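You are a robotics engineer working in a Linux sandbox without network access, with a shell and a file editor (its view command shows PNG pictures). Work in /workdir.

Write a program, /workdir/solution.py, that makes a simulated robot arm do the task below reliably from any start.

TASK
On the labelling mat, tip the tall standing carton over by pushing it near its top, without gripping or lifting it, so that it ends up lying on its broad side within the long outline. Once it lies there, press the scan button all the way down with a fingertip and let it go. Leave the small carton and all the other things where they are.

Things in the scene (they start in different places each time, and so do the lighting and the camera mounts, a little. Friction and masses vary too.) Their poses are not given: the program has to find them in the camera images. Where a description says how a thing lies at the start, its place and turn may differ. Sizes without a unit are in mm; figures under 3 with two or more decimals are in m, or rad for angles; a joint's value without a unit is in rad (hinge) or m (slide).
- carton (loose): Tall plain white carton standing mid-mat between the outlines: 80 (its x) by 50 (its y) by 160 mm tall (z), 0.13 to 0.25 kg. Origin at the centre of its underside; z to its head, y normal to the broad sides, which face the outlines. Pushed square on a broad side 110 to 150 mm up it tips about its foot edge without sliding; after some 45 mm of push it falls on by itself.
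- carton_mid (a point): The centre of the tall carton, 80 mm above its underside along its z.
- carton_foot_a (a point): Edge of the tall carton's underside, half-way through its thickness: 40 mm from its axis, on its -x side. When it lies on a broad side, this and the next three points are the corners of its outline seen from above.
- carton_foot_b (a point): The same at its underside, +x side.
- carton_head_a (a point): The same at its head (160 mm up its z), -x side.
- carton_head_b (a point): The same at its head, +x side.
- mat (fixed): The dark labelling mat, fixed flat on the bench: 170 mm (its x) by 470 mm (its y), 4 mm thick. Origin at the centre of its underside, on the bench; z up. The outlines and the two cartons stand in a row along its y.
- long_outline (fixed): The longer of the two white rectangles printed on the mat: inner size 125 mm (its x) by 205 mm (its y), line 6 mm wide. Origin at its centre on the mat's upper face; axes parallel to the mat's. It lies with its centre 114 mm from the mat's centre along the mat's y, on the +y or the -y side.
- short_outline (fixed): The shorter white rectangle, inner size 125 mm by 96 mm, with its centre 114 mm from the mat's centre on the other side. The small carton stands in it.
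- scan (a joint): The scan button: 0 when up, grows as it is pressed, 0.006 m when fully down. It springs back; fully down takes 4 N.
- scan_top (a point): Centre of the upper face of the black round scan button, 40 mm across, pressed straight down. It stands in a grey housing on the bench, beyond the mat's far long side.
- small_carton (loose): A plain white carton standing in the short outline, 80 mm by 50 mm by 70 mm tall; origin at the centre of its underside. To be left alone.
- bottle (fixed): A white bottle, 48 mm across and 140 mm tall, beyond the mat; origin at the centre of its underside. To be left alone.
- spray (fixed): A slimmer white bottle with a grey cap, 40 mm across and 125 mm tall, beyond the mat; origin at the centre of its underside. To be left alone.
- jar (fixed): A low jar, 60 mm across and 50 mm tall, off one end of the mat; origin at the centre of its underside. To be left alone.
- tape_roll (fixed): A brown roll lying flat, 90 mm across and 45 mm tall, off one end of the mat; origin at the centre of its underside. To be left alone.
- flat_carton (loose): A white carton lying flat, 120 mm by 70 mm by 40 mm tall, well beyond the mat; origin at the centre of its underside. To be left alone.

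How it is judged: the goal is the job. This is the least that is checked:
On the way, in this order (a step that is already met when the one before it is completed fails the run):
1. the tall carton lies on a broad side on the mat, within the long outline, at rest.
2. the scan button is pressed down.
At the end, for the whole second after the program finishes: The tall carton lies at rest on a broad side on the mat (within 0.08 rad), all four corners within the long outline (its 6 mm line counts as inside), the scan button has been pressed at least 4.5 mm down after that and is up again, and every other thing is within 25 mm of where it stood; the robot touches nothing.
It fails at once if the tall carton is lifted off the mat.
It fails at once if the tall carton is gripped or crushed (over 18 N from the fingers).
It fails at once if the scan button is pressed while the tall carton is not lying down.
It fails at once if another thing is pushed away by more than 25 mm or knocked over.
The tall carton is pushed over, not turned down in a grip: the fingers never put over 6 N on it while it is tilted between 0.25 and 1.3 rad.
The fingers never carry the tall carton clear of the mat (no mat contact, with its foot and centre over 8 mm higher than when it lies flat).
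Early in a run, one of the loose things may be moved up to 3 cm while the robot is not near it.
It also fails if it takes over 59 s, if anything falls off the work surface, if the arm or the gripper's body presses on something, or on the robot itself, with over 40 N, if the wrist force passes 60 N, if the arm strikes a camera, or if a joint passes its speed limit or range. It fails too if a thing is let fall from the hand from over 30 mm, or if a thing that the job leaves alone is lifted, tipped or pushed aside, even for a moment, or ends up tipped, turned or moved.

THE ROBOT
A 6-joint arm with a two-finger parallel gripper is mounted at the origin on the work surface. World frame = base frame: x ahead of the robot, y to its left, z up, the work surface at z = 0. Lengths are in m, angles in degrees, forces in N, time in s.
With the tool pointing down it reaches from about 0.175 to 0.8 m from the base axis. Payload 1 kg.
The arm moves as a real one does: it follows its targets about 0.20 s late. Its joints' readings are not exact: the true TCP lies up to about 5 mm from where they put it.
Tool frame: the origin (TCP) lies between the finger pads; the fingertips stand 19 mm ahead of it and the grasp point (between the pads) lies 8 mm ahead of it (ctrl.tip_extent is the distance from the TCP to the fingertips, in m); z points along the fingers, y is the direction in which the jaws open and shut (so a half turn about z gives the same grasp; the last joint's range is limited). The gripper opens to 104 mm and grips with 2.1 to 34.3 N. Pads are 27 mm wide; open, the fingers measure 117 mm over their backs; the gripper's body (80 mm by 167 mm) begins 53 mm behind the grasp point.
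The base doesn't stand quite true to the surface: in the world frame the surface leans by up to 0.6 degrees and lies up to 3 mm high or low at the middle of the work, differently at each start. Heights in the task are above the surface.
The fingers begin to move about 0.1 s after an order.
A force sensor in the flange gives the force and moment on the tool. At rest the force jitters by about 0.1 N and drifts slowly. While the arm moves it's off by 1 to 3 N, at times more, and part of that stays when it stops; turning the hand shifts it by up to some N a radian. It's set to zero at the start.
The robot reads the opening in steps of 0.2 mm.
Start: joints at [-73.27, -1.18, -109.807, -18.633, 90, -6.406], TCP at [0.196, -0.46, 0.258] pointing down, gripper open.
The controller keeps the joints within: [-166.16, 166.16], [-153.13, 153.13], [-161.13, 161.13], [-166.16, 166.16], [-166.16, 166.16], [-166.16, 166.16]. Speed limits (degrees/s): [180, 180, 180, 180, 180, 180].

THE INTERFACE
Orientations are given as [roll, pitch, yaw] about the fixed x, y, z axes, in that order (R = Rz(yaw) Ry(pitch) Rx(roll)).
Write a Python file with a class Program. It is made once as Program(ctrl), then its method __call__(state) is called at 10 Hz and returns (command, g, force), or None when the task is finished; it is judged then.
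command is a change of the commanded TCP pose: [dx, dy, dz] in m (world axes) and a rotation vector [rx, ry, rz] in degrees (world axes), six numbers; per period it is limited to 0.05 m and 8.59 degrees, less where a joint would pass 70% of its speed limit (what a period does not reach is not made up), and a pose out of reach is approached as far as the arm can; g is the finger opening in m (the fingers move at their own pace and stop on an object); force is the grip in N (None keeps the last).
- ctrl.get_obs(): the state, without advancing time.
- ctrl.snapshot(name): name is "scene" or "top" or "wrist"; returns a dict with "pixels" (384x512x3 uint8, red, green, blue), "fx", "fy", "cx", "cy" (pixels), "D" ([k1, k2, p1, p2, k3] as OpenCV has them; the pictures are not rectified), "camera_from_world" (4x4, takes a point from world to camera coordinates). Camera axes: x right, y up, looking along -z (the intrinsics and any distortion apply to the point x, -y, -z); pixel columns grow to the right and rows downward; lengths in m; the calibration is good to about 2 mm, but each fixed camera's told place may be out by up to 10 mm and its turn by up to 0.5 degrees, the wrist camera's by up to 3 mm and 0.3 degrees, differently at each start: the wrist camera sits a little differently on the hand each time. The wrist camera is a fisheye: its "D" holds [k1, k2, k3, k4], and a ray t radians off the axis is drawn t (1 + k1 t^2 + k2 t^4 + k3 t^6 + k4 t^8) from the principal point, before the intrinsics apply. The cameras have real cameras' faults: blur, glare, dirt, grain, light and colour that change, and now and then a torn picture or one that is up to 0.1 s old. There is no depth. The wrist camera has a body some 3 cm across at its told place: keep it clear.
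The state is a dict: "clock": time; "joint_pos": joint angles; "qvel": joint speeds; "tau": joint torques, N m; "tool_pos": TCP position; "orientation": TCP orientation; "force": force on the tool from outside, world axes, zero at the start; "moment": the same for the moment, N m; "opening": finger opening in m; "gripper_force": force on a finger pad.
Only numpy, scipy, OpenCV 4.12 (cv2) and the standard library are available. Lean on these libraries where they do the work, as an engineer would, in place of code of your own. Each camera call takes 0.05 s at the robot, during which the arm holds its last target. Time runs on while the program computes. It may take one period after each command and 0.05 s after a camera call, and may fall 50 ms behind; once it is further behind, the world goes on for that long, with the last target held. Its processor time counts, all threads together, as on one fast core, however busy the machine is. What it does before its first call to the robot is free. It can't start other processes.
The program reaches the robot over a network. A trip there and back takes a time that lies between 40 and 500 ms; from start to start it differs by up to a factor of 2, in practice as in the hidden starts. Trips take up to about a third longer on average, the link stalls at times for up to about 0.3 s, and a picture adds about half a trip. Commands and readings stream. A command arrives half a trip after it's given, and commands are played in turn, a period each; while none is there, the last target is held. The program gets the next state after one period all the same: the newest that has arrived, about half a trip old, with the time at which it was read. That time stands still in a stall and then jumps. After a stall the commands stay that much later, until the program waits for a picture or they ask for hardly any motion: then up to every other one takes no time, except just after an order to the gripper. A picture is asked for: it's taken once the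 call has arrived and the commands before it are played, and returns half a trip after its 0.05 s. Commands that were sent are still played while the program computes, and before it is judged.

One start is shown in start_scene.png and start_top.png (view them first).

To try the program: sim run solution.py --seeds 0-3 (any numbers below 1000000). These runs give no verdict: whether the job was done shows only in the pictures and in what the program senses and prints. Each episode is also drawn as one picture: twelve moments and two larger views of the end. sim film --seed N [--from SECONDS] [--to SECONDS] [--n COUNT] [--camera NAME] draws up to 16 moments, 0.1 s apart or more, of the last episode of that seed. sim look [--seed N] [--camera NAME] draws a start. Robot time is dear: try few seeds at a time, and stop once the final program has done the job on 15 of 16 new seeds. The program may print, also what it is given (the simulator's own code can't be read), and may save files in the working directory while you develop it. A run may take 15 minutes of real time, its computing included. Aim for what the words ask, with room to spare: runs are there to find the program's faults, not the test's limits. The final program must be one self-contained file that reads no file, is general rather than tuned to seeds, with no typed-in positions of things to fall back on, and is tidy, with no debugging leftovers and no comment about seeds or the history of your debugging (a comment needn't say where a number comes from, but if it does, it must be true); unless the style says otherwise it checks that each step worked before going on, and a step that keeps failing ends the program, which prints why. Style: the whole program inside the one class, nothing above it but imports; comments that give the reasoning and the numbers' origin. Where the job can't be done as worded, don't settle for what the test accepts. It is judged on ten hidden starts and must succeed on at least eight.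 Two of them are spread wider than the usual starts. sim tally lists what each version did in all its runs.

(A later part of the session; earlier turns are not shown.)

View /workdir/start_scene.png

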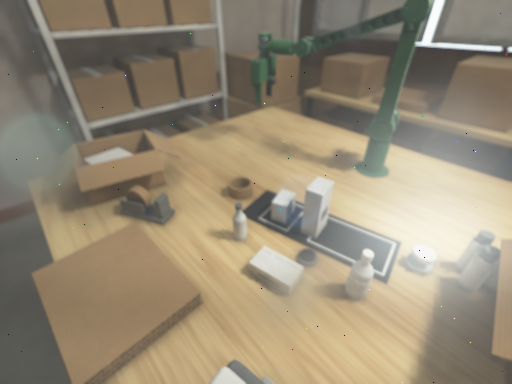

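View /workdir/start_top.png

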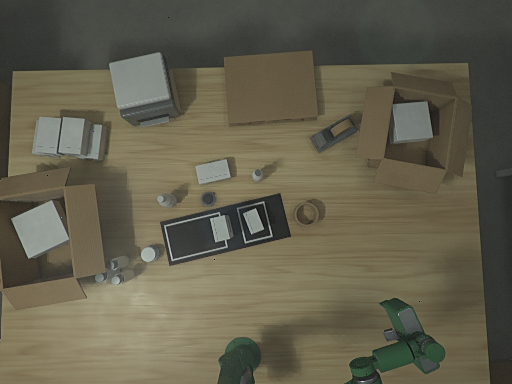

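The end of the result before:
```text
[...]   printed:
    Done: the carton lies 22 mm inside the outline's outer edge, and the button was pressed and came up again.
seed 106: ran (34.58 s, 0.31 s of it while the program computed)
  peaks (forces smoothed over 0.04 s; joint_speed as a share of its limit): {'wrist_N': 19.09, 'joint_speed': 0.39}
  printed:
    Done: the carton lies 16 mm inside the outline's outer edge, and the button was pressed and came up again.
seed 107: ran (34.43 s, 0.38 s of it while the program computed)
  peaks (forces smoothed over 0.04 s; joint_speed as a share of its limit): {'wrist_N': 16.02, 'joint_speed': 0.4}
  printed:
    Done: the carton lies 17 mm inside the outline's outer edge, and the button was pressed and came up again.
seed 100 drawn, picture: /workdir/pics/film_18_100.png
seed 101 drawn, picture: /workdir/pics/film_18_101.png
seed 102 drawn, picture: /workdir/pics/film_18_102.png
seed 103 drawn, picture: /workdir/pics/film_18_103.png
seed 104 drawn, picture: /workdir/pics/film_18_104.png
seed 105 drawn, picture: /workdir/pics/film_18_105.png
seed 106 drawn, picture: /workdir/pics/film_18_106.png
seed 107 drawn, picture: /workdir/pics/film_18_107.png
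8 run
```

```bash
cd /workdir; cat > ends.py <<'E'
import cv2,numpy as np,sys,glob
T=[]
for s in range(int(sys.argv[1]),int(sys.argv[2])+1):
    im=cv2.imread(sorted(glob.glob(f'pics/film_*_{s}.png'))[-1])
    T.append(np.hstack([np.vstack([im[:225,:300],im[450:675,900:]]),im[675:1050,:600].copy() if 0 else im[675:,:600]]))
cv2.imwrite('m.png',np.vstack([np.hstack(T[i:i+2]) for i in range(0,len(T),2)]))
E
python3 ends.py 100 107
```

View /workdir/m.png

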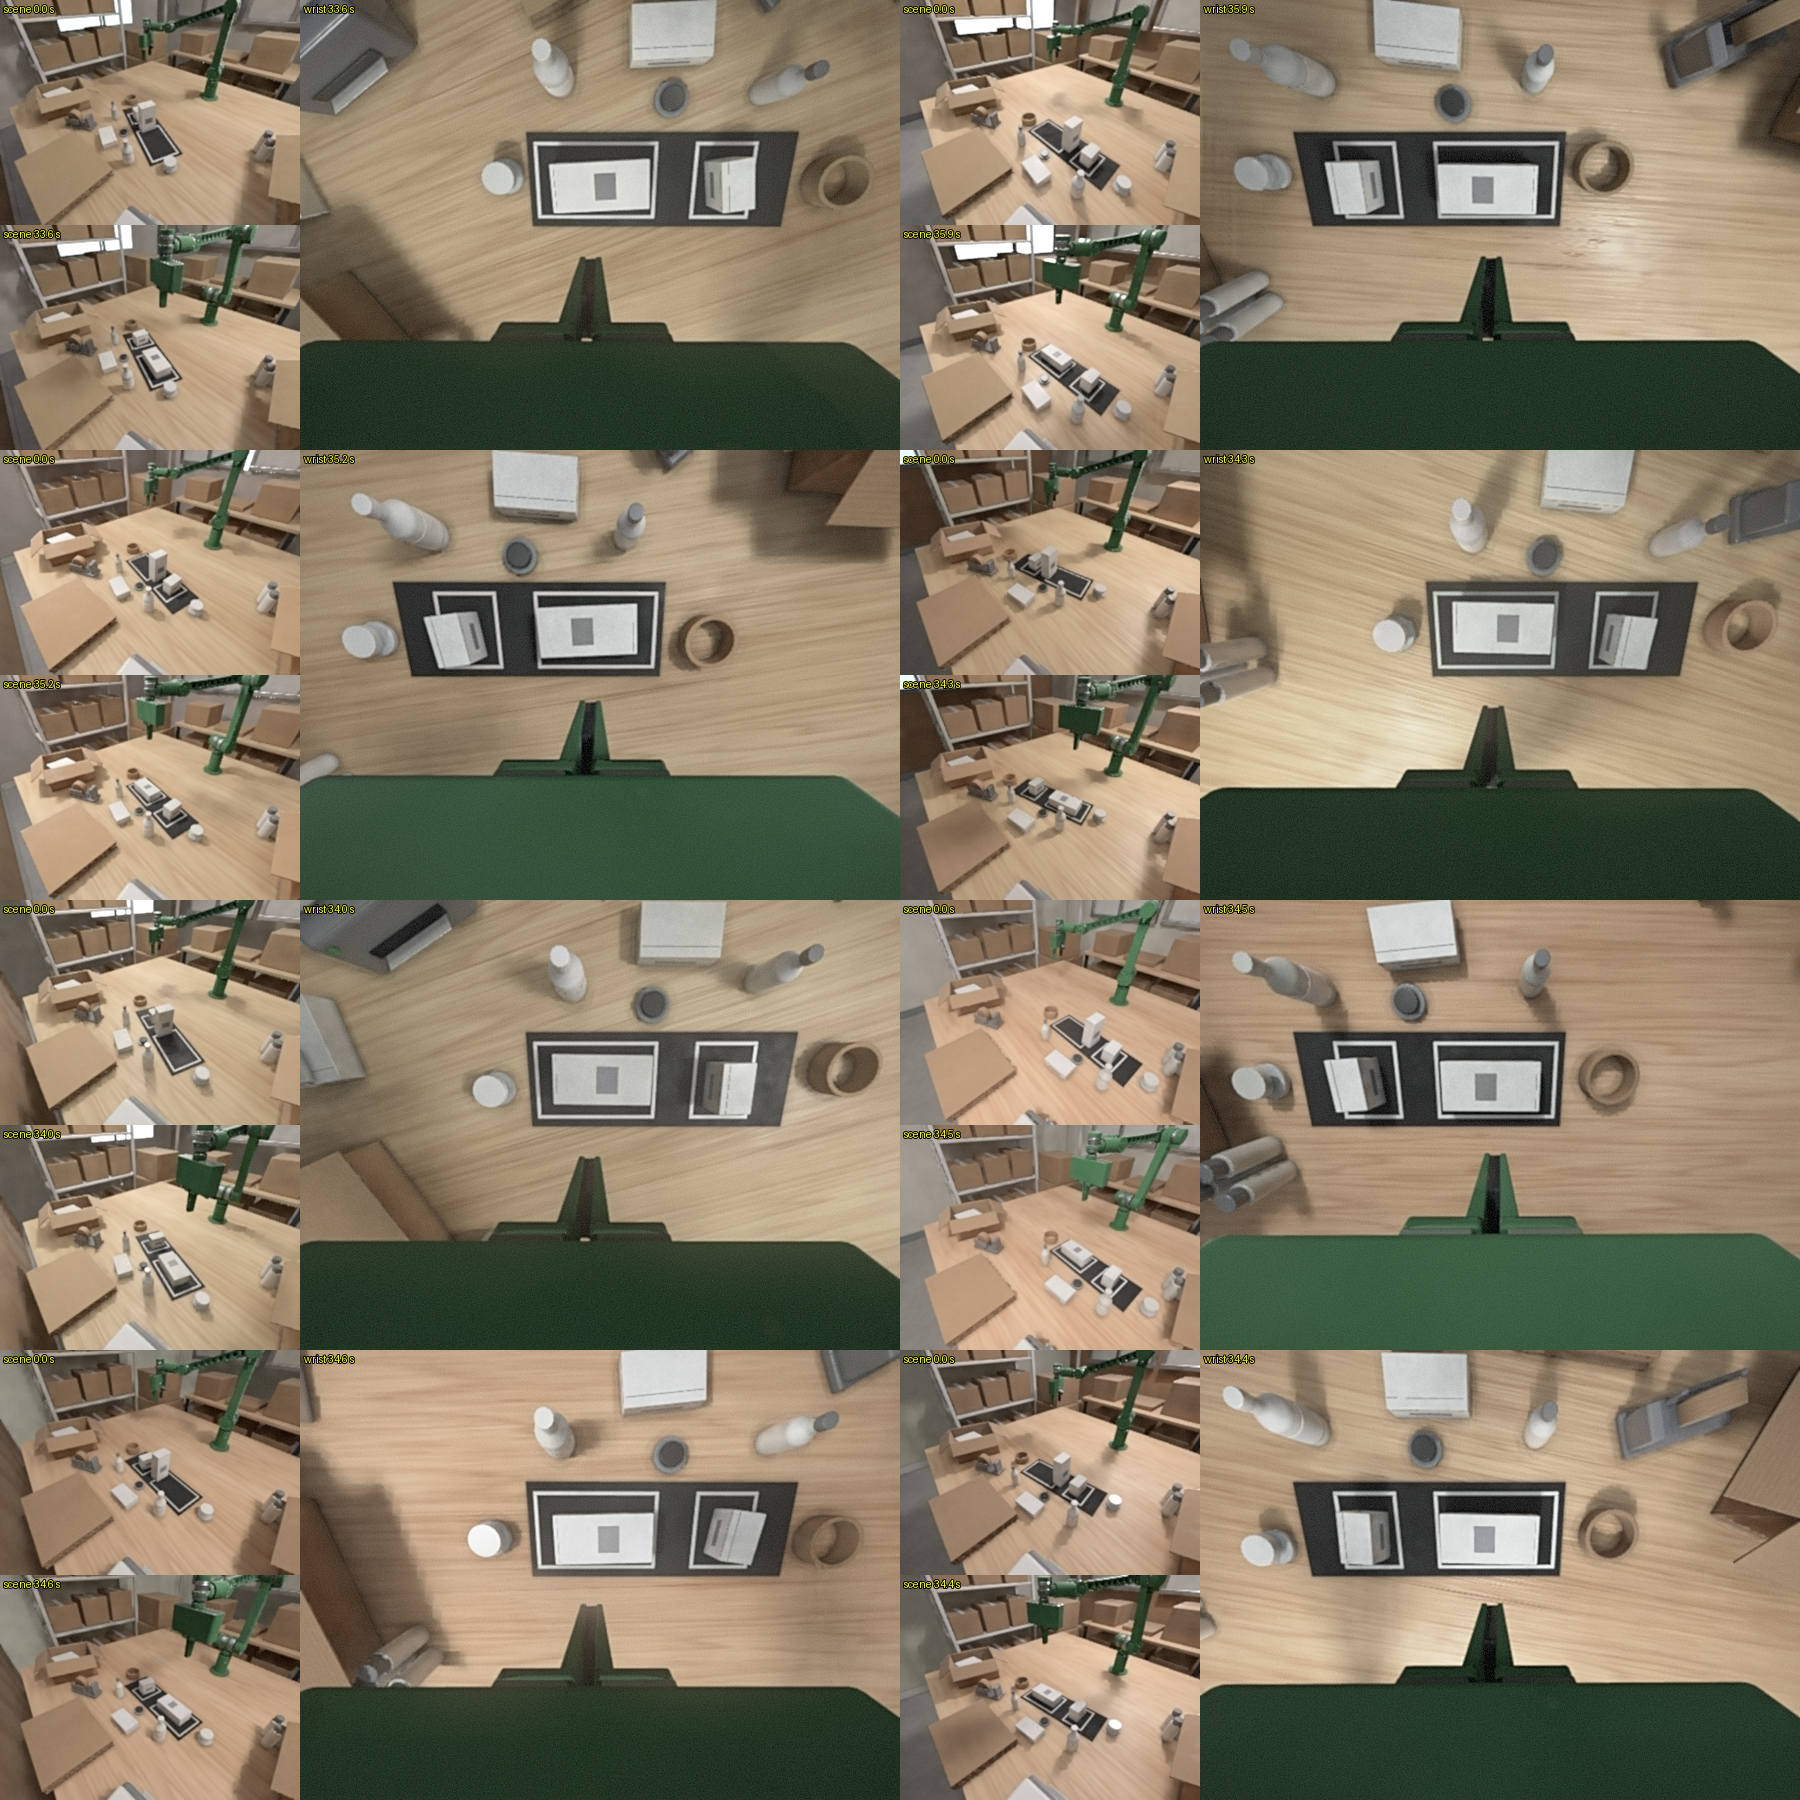

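```bash
cd /workdir; sim run solution.py --seeds 108-115 | grep -v drawn; python3 ends.py 108 115; sim tally; sed -n 1,135p solution.py
```

View /workdir/m.png

```text
seed 108: ran (33.27 s, 0.45 s of it while the program computed)
  peaks (forces smoothed over 0.04 s; joint_speed as a share of its limit): {'wrist_N': 20.3, 'joint_speed': 0.32}
  printed:
    Done: the carton lies 16 mm inside the outline's outer edge, and the button was pressed and came up again.
seed 109: ran (35.38 s, 0.33 s of it while the program computed)
  peaks (forces smoothed over 0.04 s; joint_speed as a share of its limit): {'wrist_N': 18.9, 'joint_speed': 0.31}
  printed:
    Done: the carton lies 14 mm inside the outline's outer edge, and the button was pressed and came up again.
seed 110: ran (34.53 s, 0.45 s of it while the program computed)
  peaks (forces smoothed over 0.04 s; joint_speed as a share of its limit): {'wrist_N': 17.39, 'joint_speed': 0.4}
  printed:
    Done: the carton lies 20 mm inside the outline's outer edge, and the button was pressed and came up again.
seed 111: ran (33.72 s, 0.31 s of it while the program computed)
  peaks (forces smoothed over 0.04 s; joint_speed as a share of its limit): {'wrist_N': 19.61, 'joint_speed': 0.35}
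  printed:
    Done: the carton lies 17 mm inside the outline's outer edge, and the button was pressed and came up again.
seed 112: ran (35.03 s, 0.38 s of it while the program computed)
  peaks (forces smoothed over 0.04 s; joint_speed as a share of its limit): {'wrist_N': 19.0, 'joint_speed': 0.41}
  printed:
    Done: the carton lies 18 mm inside the outline's outer edge, and the button was pressed and came up again.
seed 113: ran (34.82 s, 0.33 s of it while the program computed)
  peaks (forces smoothed over 0.04 s; joint_speed as a share of its limit): {'wrist_N': 18.25, 'joint_speed': 0.41}
  printed:
    Done: the carton lies 21 mm inside the outline's outer edge, and the button was pressed and came up again.
seed 114: ran (32.84 s, 0.34 s of it while the program computed)
  peaks (forces smoothed over 0.04 s; joint_speed as a share of its limit): {'wrist_N': 18.05, 'joint_speed': 0.37}
  printed:
    Done: the carton lies 16 mm inside the outline's outer edge, and the button was pressed and came up again.
seed 115: ran (34.38 s, 0.38 s of it while the program computed)
  peaks (forces smoothed over 0.04 s; joint_speed as a share of its limit): {'wrist_N': 15.74, 'joint_speed': 0.41}
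  printed:
    Done: the carton lies 21 mm inside the outline's outer edge, and the button was pressed and came up again.
8 run
version 1, probe.py: 1 runs, on seeds 0; peak wrist force 1 N, highest fall 0 mm, largest shift of a thing to be left alone 0 mm
version 2, dev.py: 1 runs, on seeds 1; peak wrist force 15 N, highest fall 0 mm, largest shift of a thing to be left alone 0 mm
version 3, dev.py: 4 runs, on seeds 2-5; peak wrist force 19 N, highest fall 0 mm, largest shift of a thing to be left alone 0 mm
version 4, devslide.py: 4 runs, on seeds 6-9; peak wrist force 6 N, highest fall 0 mm, largest shift of a thing to be left alone 0 mm
version 5, solution.py as it stands: 16 runs, on seeds 100-115; peak wrist force 20 N, highest fall 0 mm, largest shift of a thing to be left alone 0 mm
import itertools
from types import SimpleNamespace

import cv2
import numpy as np
from scipy.ndimage import map_coordinates
from scipy.optimize import minimize
from scipy.spatial.transform import Rotation


class Program:
    """Tip the tall carton into the long outline, then press the scan button.

    Things are found by fitting their known shapes to brightness edges, which survive glare and
    changing light better than colours do. The fixed cameras only tell where to look; whatever
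    is touched is measured with the wrist camera.

    A pose is [x, y, z, yaw] in the world. The mat's frame has its origin on its upper face and
    +y towards the long outline. The carton is kept as [x, y, yaw] in that frame, so that errors
    of calibration drop out when it is compared with the outline. Steps that take time are
    generators of commands; one that keeps failing raises RuntimeError.
    """

    # Sizes from the task, in m. An outline is (centre y, inner half x, inner half y).
    MAT_HALF = (0.085, 0.235)
    MAT_THICK = 0.004
    LINE = 0.006
    LONG = (0.114, 0.0625, 0.1025)
    SHORT = (-0.114, 0.0625, 0.048)
    STANDING = np.array([0.080, 0.050, 0.160])
    LYING = np.array([0.080, 0.160, 0.050])
    BUTTON_RADIUS = 0.020
    FULLY_OPEN = 0.104
    FINGER_THICK = 0.0065  # half of the 117 mm over the open fingers' backs less the 104 mm between

    # Least edge support (1 is perfect) to believe a fit. In trials true fits of the mat scored
    # 0.7 or more, of the carton and the button 0.45 or more; an absent carton about 0.2.
    MAT_SUPPORT = 0.5
    CARTON_SUPPORT = 0.35
    BUTTON_SUPPORT = 0.25

    PUSH_HEIGHT = 0.135   # near the top, inside the task's band of 110 to 150 mm
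    SLIDE_HEIGHT = 0.033  # fingertips beside the 50 mm lying carton, body well over the 70 mm one
    CLEAR_HEIGHT = 0.13   # fingertips over both cartons once the tall one lies, body over the bottles
    STOP_FORCE = 9.0      # the button's 4 N, the sensor's 3 N of error in motion, and 2 N to spare
    KNOCK_FORCE = 12.0    # a carton takes under 3 N to slide, so this much is a collision

    # Latest times to begin optional steps and still end within 59 s. In trials a slide took
    # about 10 s, a press with its approach 16 s and a look from above 4 s.
    LAST_SLIDE = 26.0
    LAST_PRESS = 35.0
    LAST_LOOK = 52.0

    def __init__(self, ctrl):
        self.ctrl = ctrl
        self.state = None
        self.tip = self.rotation = None  # the commanded pose of the fingertips
        self.opening = 0.0
        self.mat = None
        self.views = []                  # wrist views so far, to triangulate the button from
        self.job = self.run()

    def __call__(self, state):
        self.state = state
        return next(self.job, None)

    # ------------------------------------------------------------------ the job

    def run(self):
        self.tip, self.rotation = self.read_pose()
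        try:
            self.find_mat()
            carton = yield from self.tip_over()
            carton = yield from self.bring_within_outline(carton)
            yield from self.scan()
            if self.state["clock"] < self.LAST_LOOK:
                yield from self.survey(self.LONG[0])
                carton = self.find_lying_carton()
                if carton is None or self.overhang(carton).max() > self.LINE:
                    raise RuntimeError("at the last look the carton is not lying within the outline")
            print(f"Done: the carton lies {1000 * (self.LINE - self.overhang(carton).max()):.0f} mm "
                  "inside the outline's outer edge, and the button was pressed and came up again.")
        except RuntimeError as reason:
            print(f"Stopped: {reason}.")
            yield from self.move(np.r_[self.tip[:2], max(self.tip[2], 0.22)])
            yield from self.wait(5)

    def tip_over(self):
        """Push the carton over; return where it lies."""
        for _ in range(3):
            yield from self.survey(0.0)
            carton = yield from self.hover_behind(self.find_standing_carton())
            pose = self.on_mat(carton)
            yield from self.move(self.place(pose, [0, -0.05, self.PUSH_HEIGHT]), speed=0.10, guard=True)
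            # A finger's back meets the face with the tips at y = -31.5 mm and the carton falls by
            # itself 45 mm later; going on to +30 mm leaves 16 mm for error. A slow push lets it
            # pivot on its foot edge instead of being knocked along.
            yield from self.move(self.place(pose, [0, 0.03, self.PUSH_HEIGHT]), speed=0.03, guard=True)
            yield from self.wait(3)
            yield from self.move(self.tip + [0, 0, 0.06])
            yield from self.survey(self.LONG[0])
            carton = self.find_lying_carton()
            if carton is not None:
                return carton
        raise RuntimeError("after three pushes the carton is not lying on a broad side")

    def hover_behind(self, carton):
        """Wait above the start of the push until two looks agree on the carton, which may have
        been moved while the hand was still far from it."""
        for _ in range(4):
            pose = self.on_mat(carton)
            # The fingers thicken upwards. Leaning the hand back by 20 degrees makes their tips
            # touch first and keeps the wide body away from the carton's head.
            lean = Rotation.from_rotvec(np.radians(20) * np.array([np.cos(pose[3]), np.sin(pose[3]), 0]))
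            # 20 mm towards the robot, the fingers hide less of the carton from the camera.
            hover = self.place(pose, [-0.02 * self.far_side(), -0.05, 0.22])
            yield from self.move(hover, lean * self.pointing_down(carton[2]))
            yield from self.settle()
            before, carton = carton, self.find_standing_carton()
            if np.all(np.abs(carton - before) < [0.006, 0.006, 0.07]):
                return (carton + before) / 2
        raise RuntimeError("successive looks disagree on where the carton stands")

    def bring_within_outline(self, carton):
        """A carton that stood off its place lands across the line: slide it in. Corners may cover
        2 mm of the 6 mm line, which leaves 4 mm for the error of the measurement. Return where
        it then lies."""
        for _ in range(3):
            if self.overhang(carton).max() < 0.002 or self.state["clock"] > self.LAST_SLIDE:
                break
            axis = np.argmax(self.overhang(carton))
            yield from self.slide(carton, axis, (0, self.LONG[0])[axis] - carton[axis])
            yield from self.survey(self.LONG[0])
            carton = self.find_lying_carton()
            if carton is None:
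```

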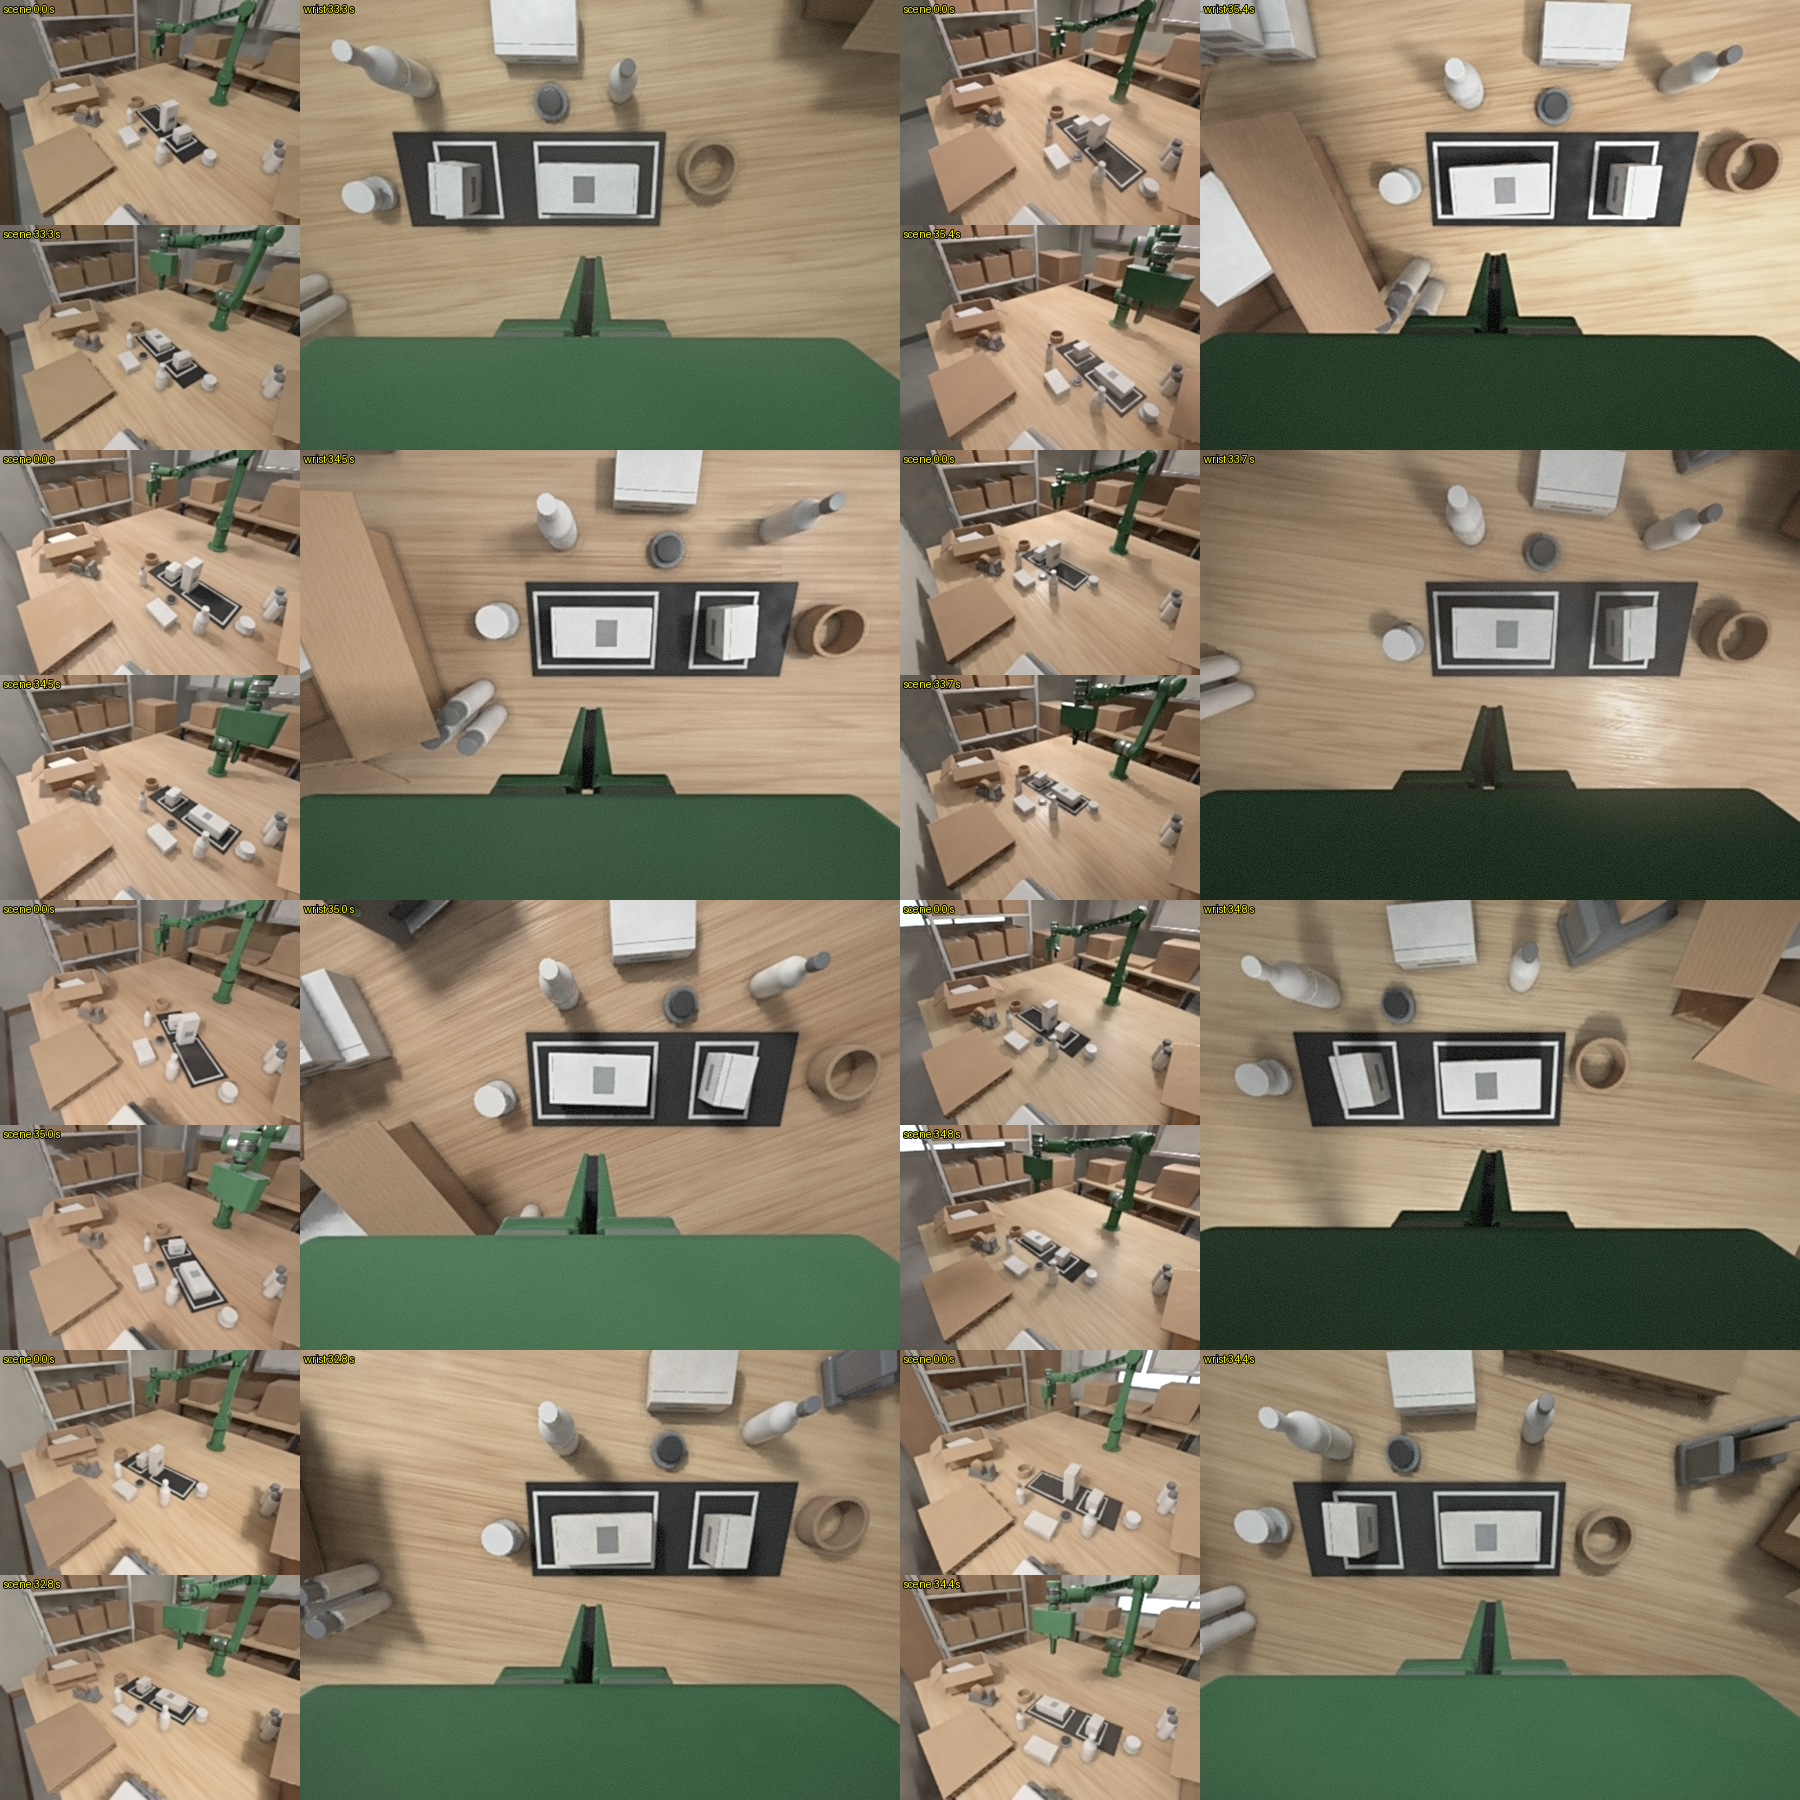

